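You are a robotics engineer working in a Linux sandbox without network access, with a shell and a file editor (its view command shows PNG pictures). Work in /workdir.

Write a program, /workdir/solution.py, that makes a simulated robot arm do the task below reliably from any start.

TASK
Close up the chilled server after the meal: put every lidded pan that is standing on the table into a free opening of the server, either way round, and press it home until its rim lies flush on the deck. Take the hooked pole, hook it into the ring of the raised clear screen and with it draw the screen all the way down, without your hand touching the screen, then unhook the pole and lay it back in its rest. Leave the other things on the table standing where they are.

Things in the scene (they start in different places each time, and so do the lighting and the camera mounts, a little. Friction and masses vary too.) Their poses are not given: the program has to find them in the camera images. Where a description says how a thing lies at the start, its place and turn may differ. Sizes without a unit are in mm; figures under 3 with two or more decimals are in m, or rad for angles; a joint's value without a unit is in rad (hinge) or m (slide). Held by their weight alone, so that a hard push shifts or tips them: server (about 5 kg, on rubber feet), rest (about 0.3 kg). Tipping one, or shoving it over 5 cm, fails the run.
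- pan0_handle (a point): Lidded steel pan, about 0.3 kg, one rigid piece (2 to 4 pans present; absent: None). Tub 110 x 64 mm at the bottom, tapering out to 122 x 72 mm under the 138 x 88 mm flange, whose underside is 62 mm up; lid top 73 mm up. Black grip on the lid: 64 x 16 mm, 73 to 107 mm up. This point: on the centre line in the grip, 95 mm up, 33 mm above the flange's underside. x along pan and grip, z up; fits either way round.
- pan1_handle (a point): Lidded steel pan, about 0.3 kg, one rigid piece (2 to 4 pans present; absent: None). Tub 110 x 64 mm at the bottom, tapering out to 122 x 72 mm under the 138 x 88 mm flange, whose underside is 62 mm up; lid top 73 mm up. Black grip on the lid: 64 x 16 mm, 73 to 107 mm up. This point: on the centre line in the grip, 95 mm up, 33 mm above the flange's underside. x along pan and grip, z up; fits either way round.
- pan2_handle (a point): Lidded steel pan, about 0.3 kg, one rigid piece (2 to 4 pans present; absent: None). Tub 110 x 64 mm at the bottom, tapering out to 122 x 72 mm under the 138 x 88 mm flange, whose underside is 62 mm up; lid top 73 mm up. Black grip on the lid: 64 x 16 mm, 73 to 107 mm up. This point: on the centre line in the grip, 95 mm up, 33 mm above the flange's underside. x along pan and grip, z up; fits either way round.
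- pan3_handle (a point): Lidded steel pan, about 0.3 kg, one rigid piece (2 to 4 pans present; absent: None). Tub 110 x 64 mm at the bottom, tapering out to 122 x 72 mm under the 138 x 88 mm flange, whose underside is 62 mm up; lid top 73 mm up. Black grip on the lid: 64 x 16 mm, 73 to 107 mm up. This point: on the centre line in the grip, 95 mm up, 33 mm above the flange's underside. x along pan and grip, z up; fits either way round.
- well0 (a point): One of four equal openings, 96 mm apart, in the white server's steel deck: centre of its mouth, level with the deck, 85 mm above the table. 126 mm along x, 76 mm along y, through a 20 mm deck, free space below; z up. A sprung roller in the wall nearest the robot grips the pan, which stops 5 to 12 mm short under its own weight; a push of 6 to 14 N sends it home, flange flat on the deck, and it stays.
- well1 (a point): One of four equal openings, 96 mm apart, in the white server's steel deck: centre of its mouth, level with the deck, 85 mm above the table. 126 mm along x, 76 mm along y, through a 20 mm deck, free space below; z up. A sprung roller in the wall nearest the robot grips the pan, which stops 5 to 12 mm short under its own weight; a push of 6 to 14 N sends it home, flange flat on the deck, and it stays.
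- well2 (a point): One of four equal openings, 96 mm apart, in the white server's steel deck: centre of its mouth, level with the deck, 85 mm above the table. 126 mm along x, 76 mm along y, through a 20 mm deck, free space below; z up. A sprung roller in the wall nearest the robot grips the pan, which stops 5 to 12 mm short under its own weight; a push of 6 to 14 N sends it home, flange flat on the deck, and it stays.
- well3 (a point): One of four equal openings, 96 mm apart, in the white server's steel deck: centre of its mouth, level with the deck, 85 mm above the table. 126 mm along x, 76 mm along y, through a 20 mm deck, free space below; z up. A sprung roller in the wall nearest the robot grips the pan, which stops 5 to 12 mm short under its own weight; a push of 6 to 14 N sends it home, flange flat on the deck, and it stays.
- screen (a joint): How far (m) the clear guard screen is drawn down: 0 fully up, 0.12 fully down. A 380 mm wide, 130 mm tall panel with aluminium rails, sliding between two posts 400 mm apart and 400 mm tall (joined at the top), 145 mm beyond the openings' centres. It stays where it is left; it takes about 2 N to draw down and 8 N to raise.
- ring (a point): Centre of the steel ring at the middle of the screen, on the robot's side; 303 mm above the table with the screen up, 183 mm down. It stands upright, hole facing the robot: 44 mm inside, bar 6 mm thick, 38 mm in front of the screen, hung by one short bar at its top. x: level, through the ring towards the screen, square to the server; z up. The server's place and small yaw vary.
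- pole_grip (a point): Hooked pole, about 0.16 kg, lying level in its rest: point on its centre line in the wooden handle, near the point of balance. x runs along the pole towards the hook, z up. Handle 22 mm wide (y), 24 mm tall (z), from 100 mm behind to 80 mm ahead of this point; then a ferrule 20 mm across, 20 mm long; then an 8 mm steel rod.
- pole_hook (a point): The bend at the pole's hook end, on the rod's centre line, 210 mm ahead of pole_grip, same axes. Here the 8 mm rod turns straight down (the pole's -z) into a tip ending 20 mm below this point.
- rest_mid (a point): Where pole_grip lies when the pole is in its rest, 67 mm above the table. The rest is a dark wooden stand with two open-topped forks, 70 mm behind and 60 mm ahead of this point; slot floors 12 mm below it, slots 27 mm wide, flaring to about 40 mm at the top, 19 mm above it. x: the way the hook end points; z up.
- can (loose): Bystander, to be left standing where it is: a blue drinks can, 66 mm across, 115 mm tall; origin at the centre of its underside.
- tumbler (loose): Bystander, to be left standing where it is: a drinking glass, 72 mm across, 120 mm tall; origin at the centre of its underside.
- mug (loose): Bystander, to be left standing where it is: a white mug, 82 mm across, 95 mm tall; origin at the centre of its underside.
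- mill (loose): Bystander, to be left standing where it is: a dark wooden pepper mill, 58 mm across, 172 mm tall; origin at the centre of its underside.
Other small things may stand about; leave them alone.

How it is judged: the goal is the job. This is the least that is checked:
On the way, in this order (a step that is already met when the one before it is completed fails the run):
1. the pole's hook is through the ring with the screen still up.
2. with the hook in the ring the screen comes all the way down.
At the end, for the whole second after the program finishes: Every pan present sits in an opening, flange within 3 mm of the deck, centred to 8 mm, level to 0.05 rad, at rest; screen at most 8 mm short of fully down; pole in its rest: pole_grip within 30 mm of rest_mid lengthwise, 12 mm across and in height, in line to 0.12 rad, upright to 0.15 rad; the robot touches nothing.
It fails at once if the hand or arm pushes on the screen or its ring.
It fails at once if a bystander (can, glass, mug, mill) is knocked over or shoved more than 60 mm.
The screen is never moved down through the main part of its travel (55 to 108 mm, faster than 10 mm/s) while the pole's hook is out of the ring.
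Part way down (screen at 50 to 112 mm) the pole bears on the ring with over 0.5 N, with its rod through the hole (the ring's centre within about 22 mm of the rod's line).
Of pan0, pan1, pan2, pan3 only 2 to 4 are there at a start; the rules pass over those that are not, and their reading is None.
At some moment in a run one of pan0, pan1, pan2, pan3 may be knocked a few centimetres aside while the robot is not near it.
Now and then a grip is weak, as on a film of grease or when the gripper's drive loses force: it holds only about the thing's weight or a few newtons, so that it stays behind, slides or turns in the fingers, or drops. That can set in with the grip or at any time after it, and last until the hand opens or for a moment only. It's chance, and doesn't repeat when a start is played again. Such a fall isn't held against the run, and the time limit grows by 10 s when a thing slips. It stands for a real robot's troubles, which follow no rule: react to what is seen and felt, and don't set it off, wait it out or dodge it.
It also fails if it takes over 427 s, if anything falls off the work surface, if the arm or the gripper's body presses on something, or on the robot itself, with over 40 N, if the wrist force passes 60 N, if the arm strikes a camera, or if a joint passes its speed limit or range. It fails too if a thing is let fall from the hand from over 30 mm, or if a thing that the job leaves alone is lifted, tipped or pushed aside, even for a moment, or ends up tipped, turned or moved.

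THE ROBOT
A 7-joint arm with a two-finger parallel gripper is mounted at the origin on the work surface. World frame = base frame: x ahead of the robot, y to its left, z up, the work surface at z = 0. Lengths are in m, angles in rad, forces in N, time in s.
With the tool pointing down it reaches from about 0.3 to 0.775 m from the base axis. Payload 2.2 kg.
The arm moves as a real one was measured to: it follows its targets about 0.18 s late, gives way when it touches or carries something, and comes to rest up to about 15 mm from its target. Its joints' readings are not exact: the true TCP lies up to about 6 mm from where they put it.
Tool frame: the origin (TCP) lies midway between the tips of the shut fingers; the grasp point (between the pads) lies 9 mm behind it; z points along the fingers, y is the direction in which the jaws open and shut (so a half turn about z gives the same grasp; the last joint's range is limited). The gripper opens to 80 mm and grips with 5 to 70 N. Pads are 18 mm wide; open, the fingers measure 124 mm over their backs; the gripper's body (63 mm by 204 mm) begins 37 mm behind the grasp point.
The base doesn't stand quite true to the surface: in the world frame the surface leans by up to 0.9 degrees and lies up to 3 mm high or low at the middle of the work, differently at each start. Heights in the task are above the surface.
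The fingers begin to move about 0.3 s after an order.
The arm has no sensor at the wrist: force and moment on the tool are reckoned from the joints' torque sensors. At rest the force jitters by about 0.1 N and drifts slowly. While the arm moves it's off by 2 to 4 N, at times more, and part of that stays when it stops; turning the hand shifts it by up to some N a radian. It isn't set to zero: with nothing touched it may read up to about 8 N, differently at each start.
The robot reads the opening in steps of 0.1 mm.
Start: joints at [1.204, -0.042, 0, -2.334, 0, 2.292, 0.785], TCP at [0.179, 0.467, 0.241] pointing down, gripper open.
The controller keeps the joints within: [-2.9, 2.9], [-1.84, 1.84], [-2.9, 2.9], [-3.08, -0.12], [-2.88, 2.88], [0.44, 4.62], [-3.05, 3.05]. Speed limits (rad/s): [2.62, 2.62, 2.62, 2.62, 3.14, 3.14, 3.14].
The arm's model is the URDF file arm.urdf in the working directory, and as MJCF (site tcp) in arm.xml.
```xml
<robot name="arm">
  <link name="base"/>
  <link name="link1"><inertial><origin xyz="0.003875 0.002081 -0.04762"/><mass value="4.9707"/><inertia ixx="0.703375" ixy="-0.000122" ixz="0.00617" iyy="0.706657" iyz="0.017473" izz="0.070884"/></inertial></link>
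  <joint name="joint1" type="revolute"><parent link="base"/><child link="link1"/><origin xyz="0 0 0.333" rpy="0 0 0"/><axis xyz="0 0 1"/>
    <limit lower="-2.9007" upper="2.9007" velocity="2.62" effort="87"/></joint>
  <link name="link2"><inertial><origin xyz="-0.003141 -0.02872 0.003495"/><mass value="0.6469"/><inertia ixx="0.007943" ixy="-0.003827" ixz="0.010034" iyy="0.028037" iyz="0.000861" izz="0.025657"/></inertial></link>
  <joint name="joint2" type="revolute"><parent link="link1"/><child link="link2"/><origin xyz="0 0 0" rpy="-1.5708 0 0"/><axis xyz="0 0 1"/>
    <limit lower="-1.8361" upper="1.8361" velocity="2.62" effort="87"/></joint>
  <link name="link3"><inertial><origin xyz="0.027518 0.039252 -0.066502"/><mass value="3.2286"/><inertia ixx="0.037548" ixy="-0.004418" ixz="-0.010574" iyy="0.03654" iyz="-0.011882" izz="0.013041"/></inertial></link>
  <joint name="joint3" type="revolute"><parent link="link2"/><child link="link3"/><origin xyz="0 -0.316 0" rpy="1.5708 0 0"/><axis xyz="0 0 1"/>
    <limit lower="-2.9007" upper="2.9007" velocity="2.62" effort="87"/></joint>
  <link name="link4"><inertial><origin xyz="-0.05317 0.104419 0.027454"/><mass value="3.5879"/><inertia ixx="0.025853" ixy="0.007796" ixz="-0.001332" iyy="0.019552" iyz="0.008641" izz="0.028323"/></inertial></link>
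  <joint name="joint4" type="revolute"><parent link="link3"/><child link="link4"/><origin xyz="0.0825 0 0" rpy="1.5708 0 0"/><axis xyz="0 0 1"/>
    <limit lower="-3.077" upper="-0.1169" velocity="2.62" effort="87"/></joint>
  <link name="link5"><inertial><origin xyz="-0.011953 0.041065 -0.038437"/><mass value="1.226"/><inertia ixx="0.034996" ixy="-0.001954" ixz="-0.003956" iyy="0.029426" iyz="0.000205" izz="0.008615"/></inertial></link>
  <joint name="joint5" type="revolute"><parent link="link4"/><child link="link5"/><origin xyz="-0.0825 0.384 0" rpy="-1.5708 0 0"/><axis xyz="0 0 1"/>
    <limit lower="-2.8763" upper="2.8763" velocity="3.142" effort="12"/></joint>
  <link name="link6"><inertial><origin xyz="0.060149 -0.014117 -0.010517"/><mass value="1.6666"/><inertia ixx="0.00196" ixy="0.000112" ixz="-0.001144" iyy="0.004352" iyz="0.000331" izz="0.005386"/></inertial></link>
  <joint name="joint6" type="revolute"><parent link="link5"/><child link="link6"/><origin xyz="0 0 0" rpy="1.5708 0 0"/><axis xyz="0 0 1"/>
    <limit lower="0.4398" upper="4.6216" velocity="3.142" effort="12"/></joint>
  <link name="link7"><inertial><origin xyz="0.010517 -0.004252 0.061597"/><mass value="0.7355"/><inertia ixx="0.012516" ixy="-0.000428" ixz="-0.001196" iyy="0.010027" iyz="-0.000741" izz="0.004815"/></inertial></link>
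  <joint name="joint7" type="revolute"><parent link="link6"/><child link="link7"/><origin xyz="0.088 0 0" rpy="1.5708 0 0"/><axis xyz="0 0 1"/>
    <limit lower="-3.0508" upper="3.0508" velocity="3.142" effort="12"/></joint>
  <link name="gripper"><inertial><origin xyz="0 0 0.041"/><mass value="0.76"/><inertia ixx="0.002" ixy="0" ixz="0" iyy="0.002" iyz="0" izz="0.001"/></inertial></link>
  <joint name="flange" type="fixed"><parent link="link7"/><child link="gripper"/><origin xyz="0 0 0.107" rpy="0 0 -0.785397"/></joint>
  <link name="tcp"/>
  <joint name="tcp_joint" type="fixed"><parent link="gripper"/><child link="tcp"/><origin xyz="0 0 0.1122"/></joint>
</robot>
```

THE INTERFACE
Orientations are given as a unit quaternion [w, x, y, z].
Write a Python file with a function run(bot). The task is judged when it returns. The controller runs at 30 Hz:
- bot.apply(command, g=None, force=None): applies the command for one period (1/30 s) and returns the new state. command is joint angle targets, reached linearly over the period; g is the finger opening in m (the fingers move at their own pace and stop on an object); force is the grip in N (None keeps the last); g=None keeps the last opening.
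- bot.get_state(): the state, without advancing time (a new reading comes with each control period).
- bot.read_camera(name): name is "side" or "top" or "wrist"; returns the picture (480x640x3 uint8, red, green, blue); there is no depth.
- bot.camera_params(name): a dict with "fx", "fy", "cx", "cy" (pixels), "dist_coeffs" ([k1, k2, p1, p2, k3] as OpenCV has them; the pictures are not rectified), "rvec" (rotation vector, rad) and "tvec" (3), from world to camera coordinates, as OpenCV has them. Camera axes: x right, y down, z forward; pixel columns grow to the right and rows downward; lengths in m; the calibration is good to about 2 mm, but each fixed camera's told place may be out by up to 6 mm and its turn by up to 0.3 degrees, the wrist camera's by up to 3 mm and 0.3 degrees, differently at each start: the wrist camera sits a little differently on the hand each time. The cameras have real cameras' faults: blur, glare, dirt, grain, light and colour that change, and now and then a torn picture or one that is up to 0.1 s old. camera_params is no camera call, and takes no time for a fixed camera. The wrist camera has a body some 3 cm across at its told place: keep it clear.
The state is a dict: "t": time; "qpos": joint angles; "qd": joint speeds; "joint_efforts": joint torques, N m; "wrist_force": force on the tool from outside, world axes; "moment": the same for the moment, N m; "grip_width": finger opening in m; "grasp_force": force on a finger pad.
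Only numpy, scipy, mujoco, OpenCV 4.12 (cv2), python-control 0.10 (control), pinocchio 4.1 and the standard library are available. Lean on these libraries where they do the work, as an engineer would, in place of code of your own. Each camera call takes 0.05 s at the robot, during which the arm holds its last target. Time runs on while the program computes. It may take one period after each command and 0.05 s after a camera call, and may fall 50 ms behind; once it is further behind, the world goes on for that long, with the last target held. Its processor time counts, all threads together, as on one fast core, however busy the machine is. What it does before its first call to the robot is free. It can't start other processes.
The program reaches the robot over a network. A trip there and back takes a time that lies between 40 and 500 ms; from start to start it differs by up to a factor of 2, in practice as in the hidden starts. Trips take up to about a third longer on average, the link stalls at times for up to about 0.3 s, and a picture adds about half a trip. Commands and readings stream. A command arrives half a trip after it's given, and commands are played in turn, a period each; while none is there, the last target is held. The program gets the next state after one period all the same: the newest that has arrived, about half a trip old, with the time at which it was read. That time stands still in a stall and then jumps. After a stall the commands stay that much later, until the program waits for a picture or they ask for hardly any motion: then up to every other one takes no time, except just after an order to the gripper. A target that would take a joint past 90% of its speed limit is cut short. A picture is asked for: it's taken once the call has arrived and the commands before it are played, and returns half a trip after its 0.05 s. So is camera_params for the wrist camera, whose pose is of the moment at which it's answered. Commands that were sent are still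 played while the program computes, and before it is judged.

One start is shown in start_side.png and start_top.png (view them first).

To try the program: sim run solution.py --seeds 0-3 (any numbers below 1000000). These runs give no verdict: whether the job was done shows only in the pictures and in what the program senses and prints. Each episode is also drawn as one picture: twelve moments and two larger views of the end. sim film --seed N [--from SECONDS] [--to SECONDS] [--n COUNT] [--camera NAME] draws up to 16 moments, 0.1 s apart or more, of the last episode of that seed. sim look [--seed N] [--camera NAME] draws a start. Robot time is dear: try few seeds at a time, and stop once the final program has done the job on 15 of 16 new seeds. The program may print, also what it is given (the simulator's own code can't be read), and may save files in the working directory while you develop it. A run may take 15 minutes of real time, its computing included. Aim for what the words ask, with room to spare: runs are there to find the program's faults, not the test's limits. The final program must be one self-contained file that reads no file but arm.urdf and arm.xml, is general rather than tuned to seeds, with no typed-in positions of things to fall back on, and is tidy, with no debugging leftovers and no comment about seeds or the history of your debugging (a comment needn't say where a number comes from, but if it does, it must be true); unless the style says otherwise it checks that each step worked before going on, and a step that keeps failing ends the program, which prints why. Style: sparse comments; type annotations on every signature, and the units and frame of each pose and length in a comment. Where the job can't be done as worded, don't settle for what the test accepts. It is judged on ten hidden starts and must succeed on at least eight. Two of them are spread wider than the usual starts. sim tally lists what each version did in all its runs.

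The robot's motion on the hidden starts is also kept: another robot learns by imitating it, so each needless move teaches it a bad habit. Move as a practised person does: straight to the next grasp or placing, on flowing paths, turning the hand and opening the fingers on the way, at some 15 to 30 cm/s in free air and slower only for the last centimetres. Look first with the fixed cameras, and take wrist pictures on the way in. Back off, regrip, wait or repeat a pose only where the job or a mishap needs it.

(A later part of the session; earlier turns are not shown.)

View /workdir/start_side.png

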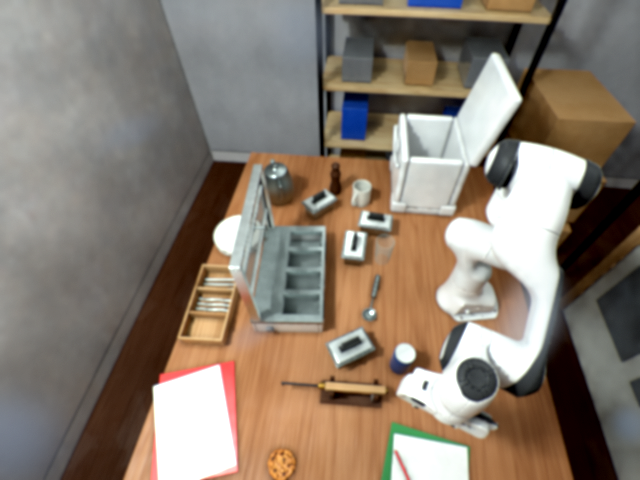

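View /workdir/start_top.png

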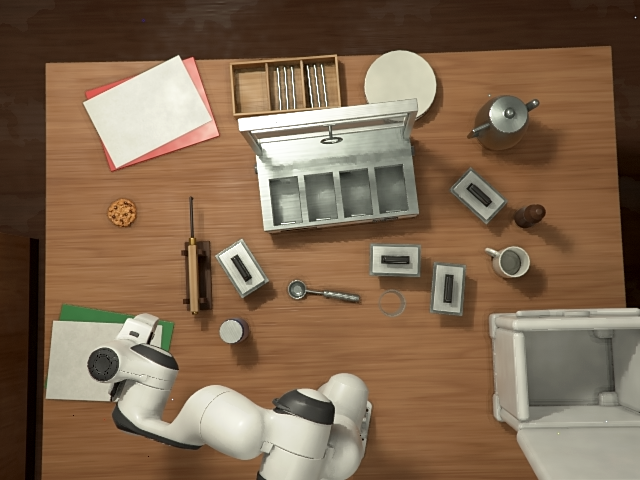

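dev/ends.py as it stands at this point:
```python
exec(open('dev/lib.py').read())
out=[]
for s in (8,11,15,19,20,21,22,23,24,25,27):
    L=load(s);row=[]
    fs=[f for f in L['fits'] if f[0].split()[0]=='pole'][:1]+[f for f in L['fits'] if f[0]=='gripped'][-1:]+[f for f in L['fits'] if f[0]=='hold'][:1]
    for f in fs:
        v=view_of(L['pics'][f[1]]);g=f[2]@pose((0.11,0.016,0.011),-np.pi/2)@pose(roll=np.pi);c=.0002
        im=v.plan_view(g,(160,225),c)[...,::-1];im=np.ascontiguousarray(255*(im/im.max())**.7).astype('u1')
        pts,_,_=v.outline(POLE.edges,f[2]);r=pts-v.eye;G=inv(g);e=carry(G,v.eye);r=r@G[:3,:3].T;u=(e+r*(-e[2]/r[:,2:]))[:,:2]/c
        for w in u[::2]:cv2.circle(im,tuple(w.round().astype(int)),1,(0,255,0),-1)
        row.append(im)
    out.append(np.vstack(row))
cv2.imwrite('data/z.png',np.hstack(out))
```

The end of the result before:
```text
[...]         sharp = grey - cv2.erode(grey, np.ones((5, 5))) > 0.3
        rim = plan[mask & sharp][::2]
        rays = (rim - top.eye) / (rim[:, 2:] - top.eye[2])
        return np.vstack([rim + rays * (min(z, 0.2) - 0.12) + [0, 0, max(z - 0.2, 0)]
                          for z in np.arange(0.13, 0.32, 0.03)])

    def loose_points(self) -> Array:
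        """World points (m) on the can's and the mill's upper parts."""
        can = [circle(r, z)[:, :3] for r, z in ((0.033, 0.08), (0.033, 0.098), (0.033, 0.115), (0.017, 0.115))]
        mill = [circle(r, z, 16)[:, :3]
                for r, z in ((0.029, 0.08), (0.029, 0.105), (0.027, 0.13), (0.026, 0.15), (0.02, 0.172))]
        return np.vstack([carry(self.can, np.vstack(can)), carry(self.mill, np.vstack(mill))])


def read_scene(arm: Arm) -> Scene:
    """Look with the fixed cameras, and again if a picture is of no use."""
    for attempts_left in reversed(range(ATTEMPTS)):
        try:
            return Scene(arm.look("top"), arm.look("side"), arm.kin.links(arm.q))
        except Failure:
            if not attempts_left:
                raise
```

```bash
cd /workdir && md5sum solution.py; sim run solution.py --seeds 204-209
```

```text
65b297b71cd5109a42e8c0d5d827b70e  solution.py
seed 204: ran (65.59 s, 1.94 s of it while the program computed)
  peaks (forces smoothed over 0.04 s; joint_speed as a share of its limit): {'wrist_N': 25.3, 'joint_speed': 0.51}
  printed:
    The pole slipped in the fingers
    Done: pans seated, screen down, pole in its rest
seed 205: ran (45.99 s, 1.38 s of it while the program computed)
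  peaks (forces smoothed over 0.04 s; joint_speed as a share of its limit): {'wrist_N': 23.87, 'joint_speed': 0.39}
  printed:
    Done: pans seated, screen down, pole in its rest
seed 206: ran (62.67 s, 1.59 s of it while the program computed)
  peaks (forces smoothed over 0.04 s; joint_speed as a share of its limit): {'wrist_N': 24.06, 'joint_speed': 0.43}
  printed:
    Done: pans seated, screen down, pole in its rest
seed 207: ran (52.4 s, 1.51 s of it while the program computed)
  peaks (forces smoothed over 0.04 s; joint_speed as a share of its limit): {'wrist_N': 25.13, 'joint_speed': 0.54}
  printed:
    Done: pans seated, screen down, pole in its rest
seed 208: ran (61.23 s, 1.52 s of it while the program computed)
  peaks (forces smoothed over 0.04 s; joint_speed as a share of its limit): {'wrist_N': 26.03, 'joint_speed': 0.39}
  printed:
    Done: pans seated, screen down, pole in its rest
seed 209: ran (66.63 s, 1.85 s of it while the program computed)
  peaks (forces smoothed over 0.04 s; joint_speed as a share of its limit): {'wrist_N': 24.39, 'joint_speed': 0.45}
  printed:
    A pan was not held firmly
    The pole was not held firmly
    Done: pans seated, screen down, pole in its rest
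seed 204 drawn, picture: /workdir/pics/film_92_204.png
seed 205 drawn, picture: /workdir/pics/film_92_205.png
seed 206 drawn, picture: /workdir/pics/film_92_206.png
seed 207 drawn, picture: /workdir/pics/film_92_207.png
seed 208 drawn, picture: /workdir/pics/film_92_208.png
seed 209 drawn, picture: /workdir/pics/film_92_209.png
6 run
```

```bash
cd /workdir && cat > dev/ends.py <<'E'
import sys,glob,cv2,numpy as np
rows=[]
for s in sys.argv[1:]:
    f=sorted(glob.glob(f'pics/film_*_{s}.png'),key=lambda p:int(p.split('_')[1]))[-1];im=cv2.imread(f)
    first=cv2.resize(im[40:225,60:280],(535,450),interpolation=cv2.INTER_CUBIC)
    last=cv2.resize(im[490:675,960:1180],(535,450),interpolation=cv2.INTER_CUBIC)
    r=np.hstack([first,last,im[675:,600:]]);cv2.putText(r,s,(5,30),0,1,(0,255,255),2);rows.append(r)
cv2.imwrite('data/z.png',np.vstack(rows))
E
python dev/ends.py 204 205 206; cp data/z.png data/z1.png; python dev/ends.py 207 208 209; sim film --seed 204 --from 34 --to 49 --n 16 --camera wrist
```

View /workdir/data/z1.png

View /workdir/data/z.png

```text
picture: /workdir/pics/part_4_204.png
```

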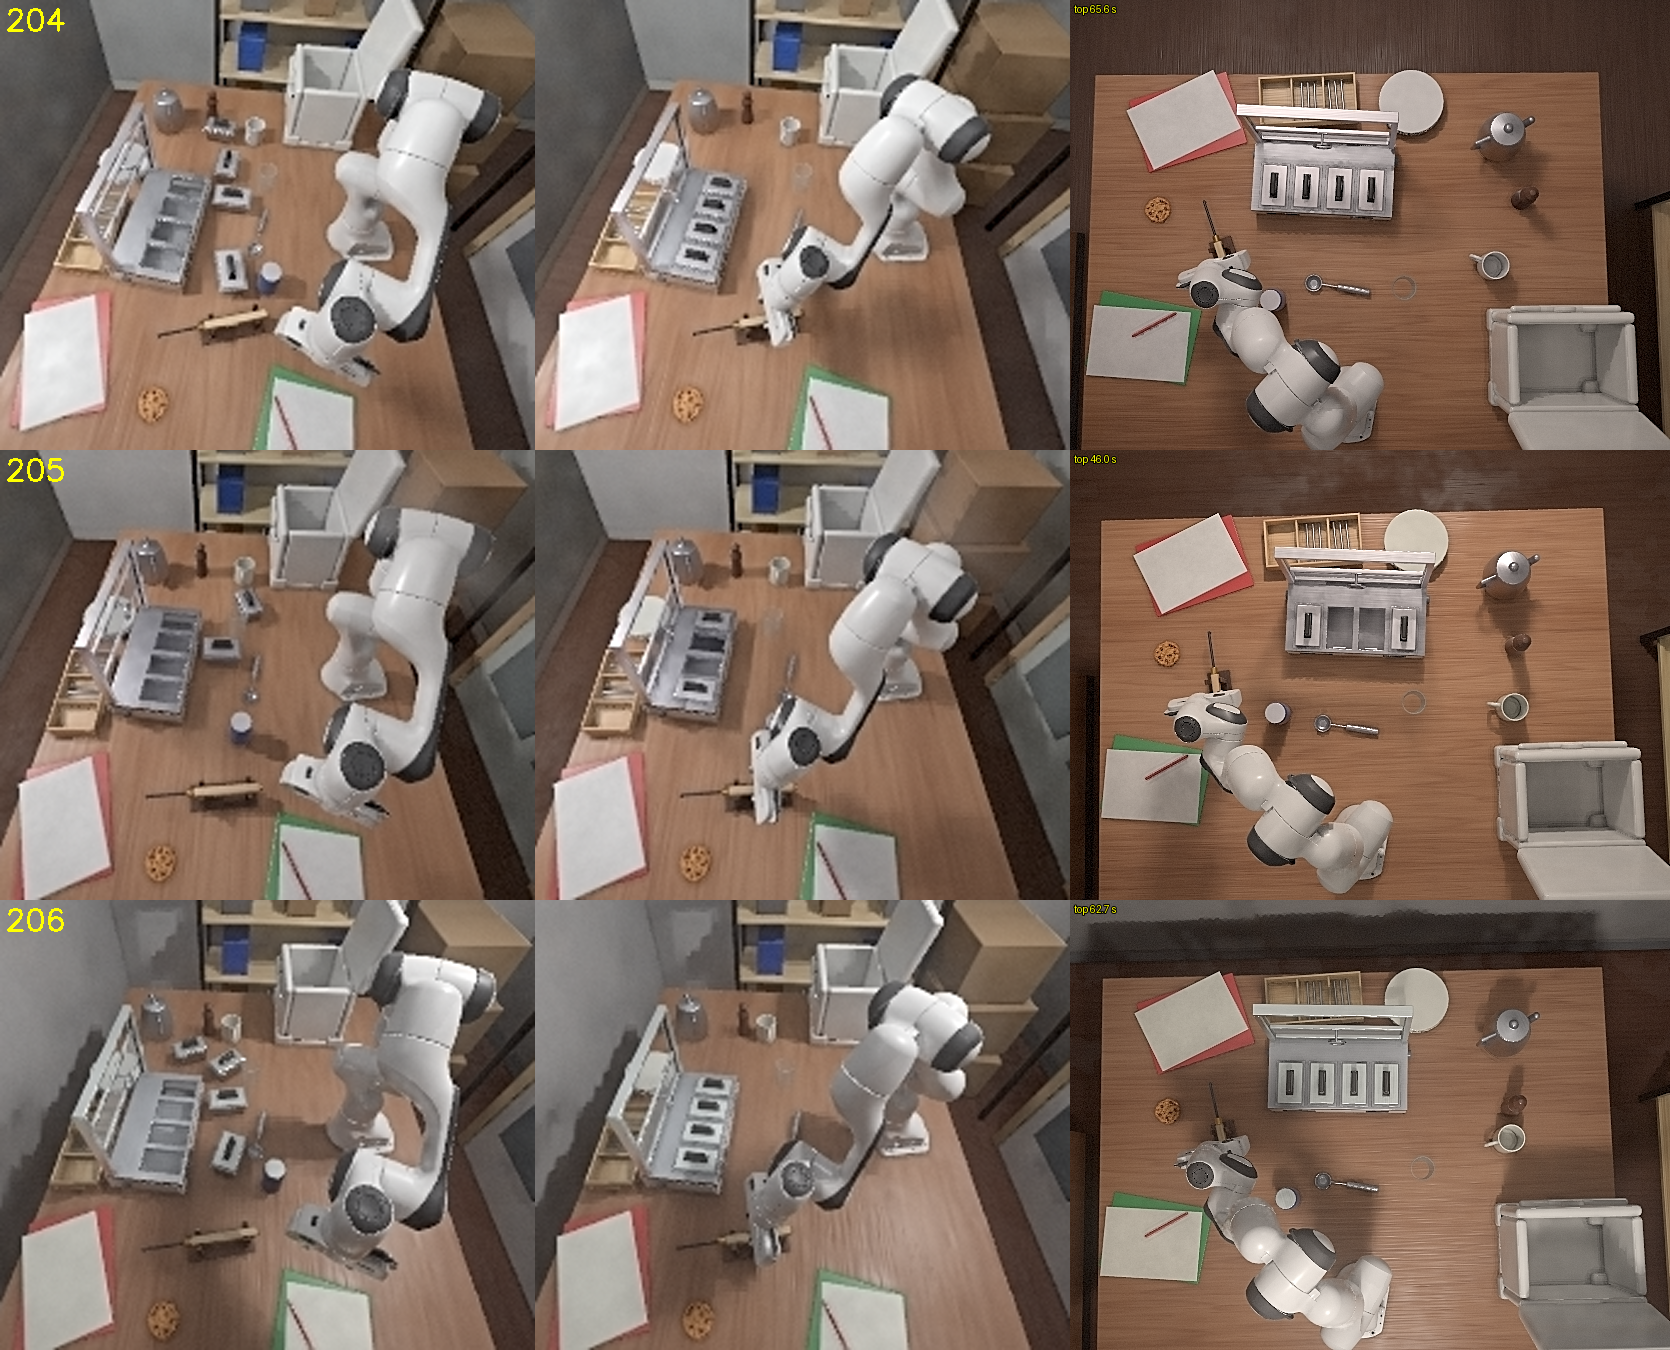

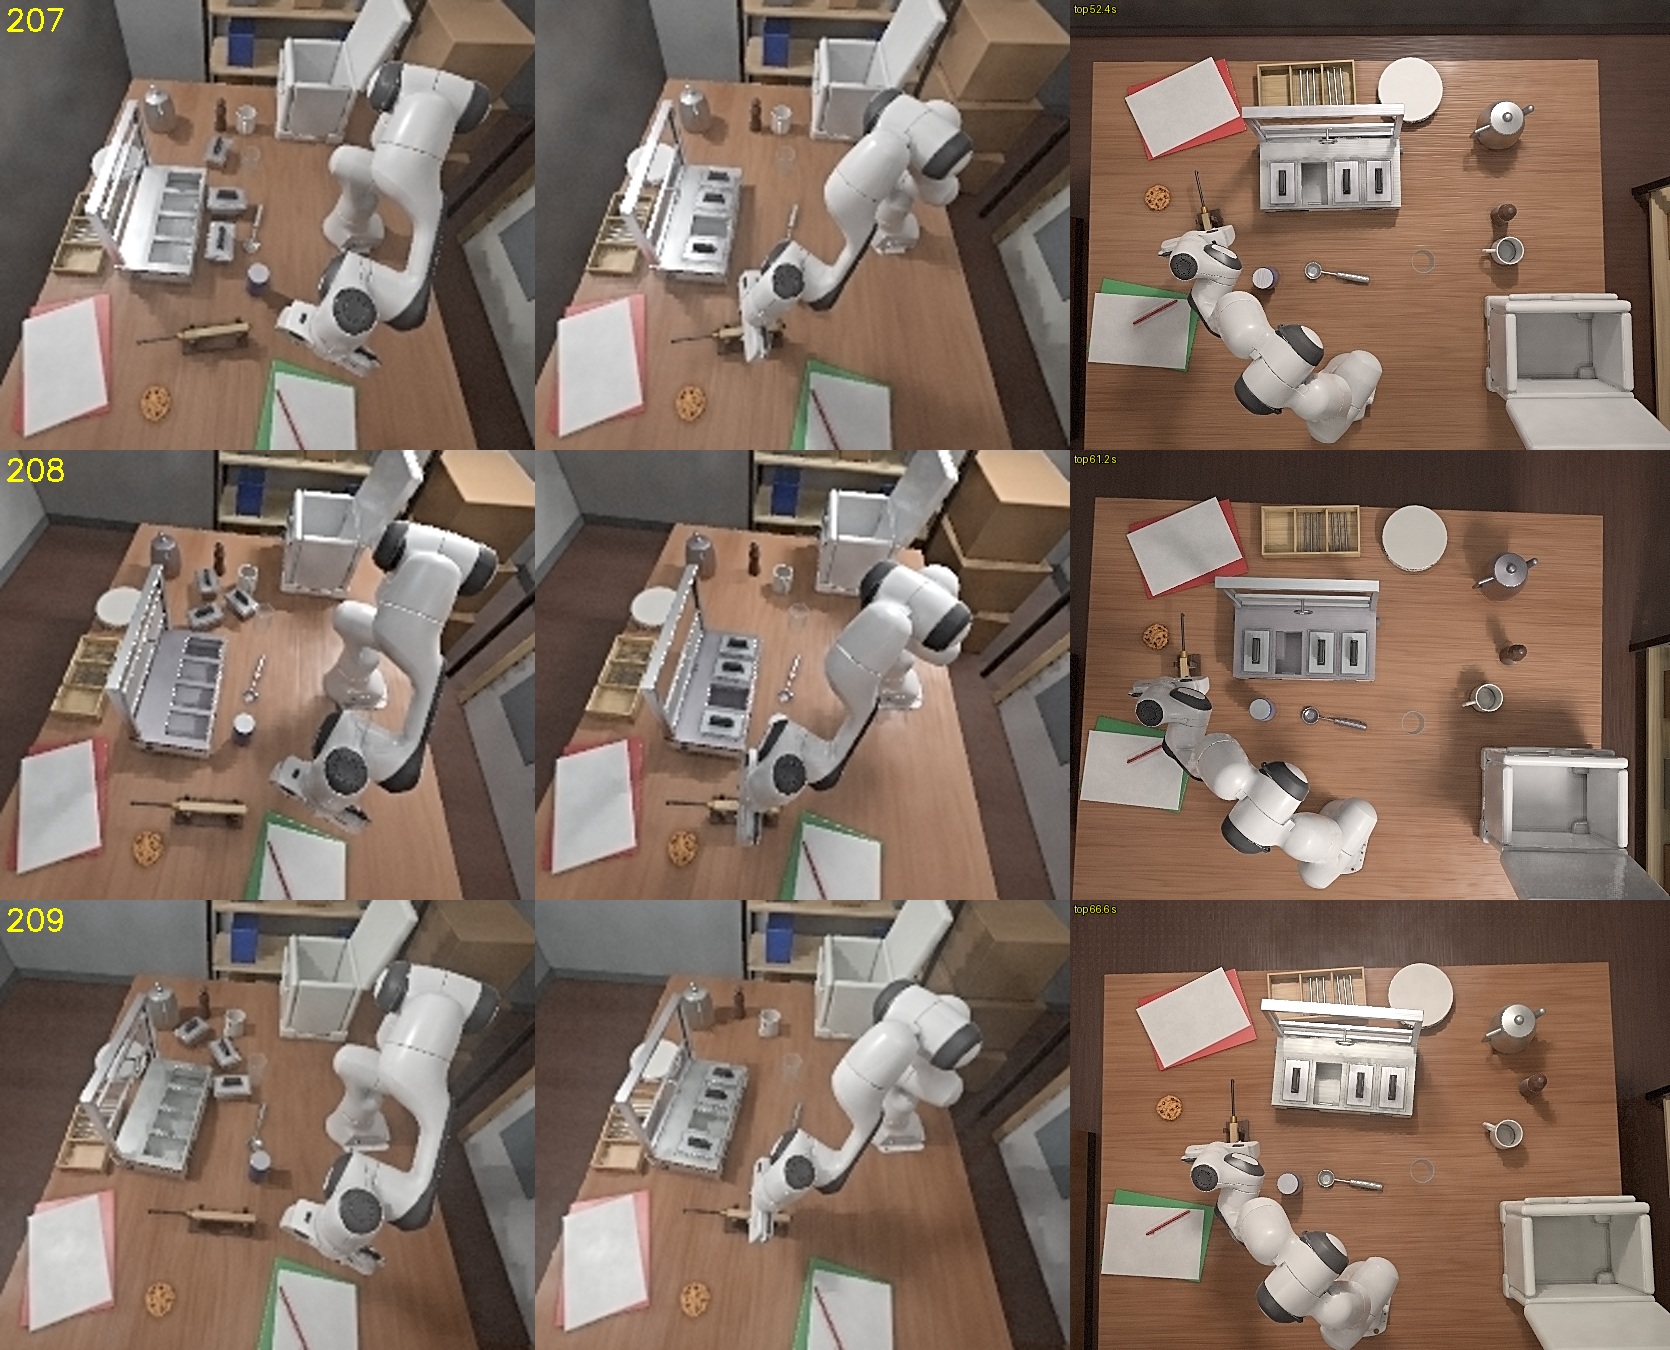

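```bash
cd /workdir && sim film --seed 204 --from 51 --to 65 --n 16 --camera wrist
```

View /workdir/pics/part_5_204.png

```text
picture: /workdir/pics/part_5_204.png
```

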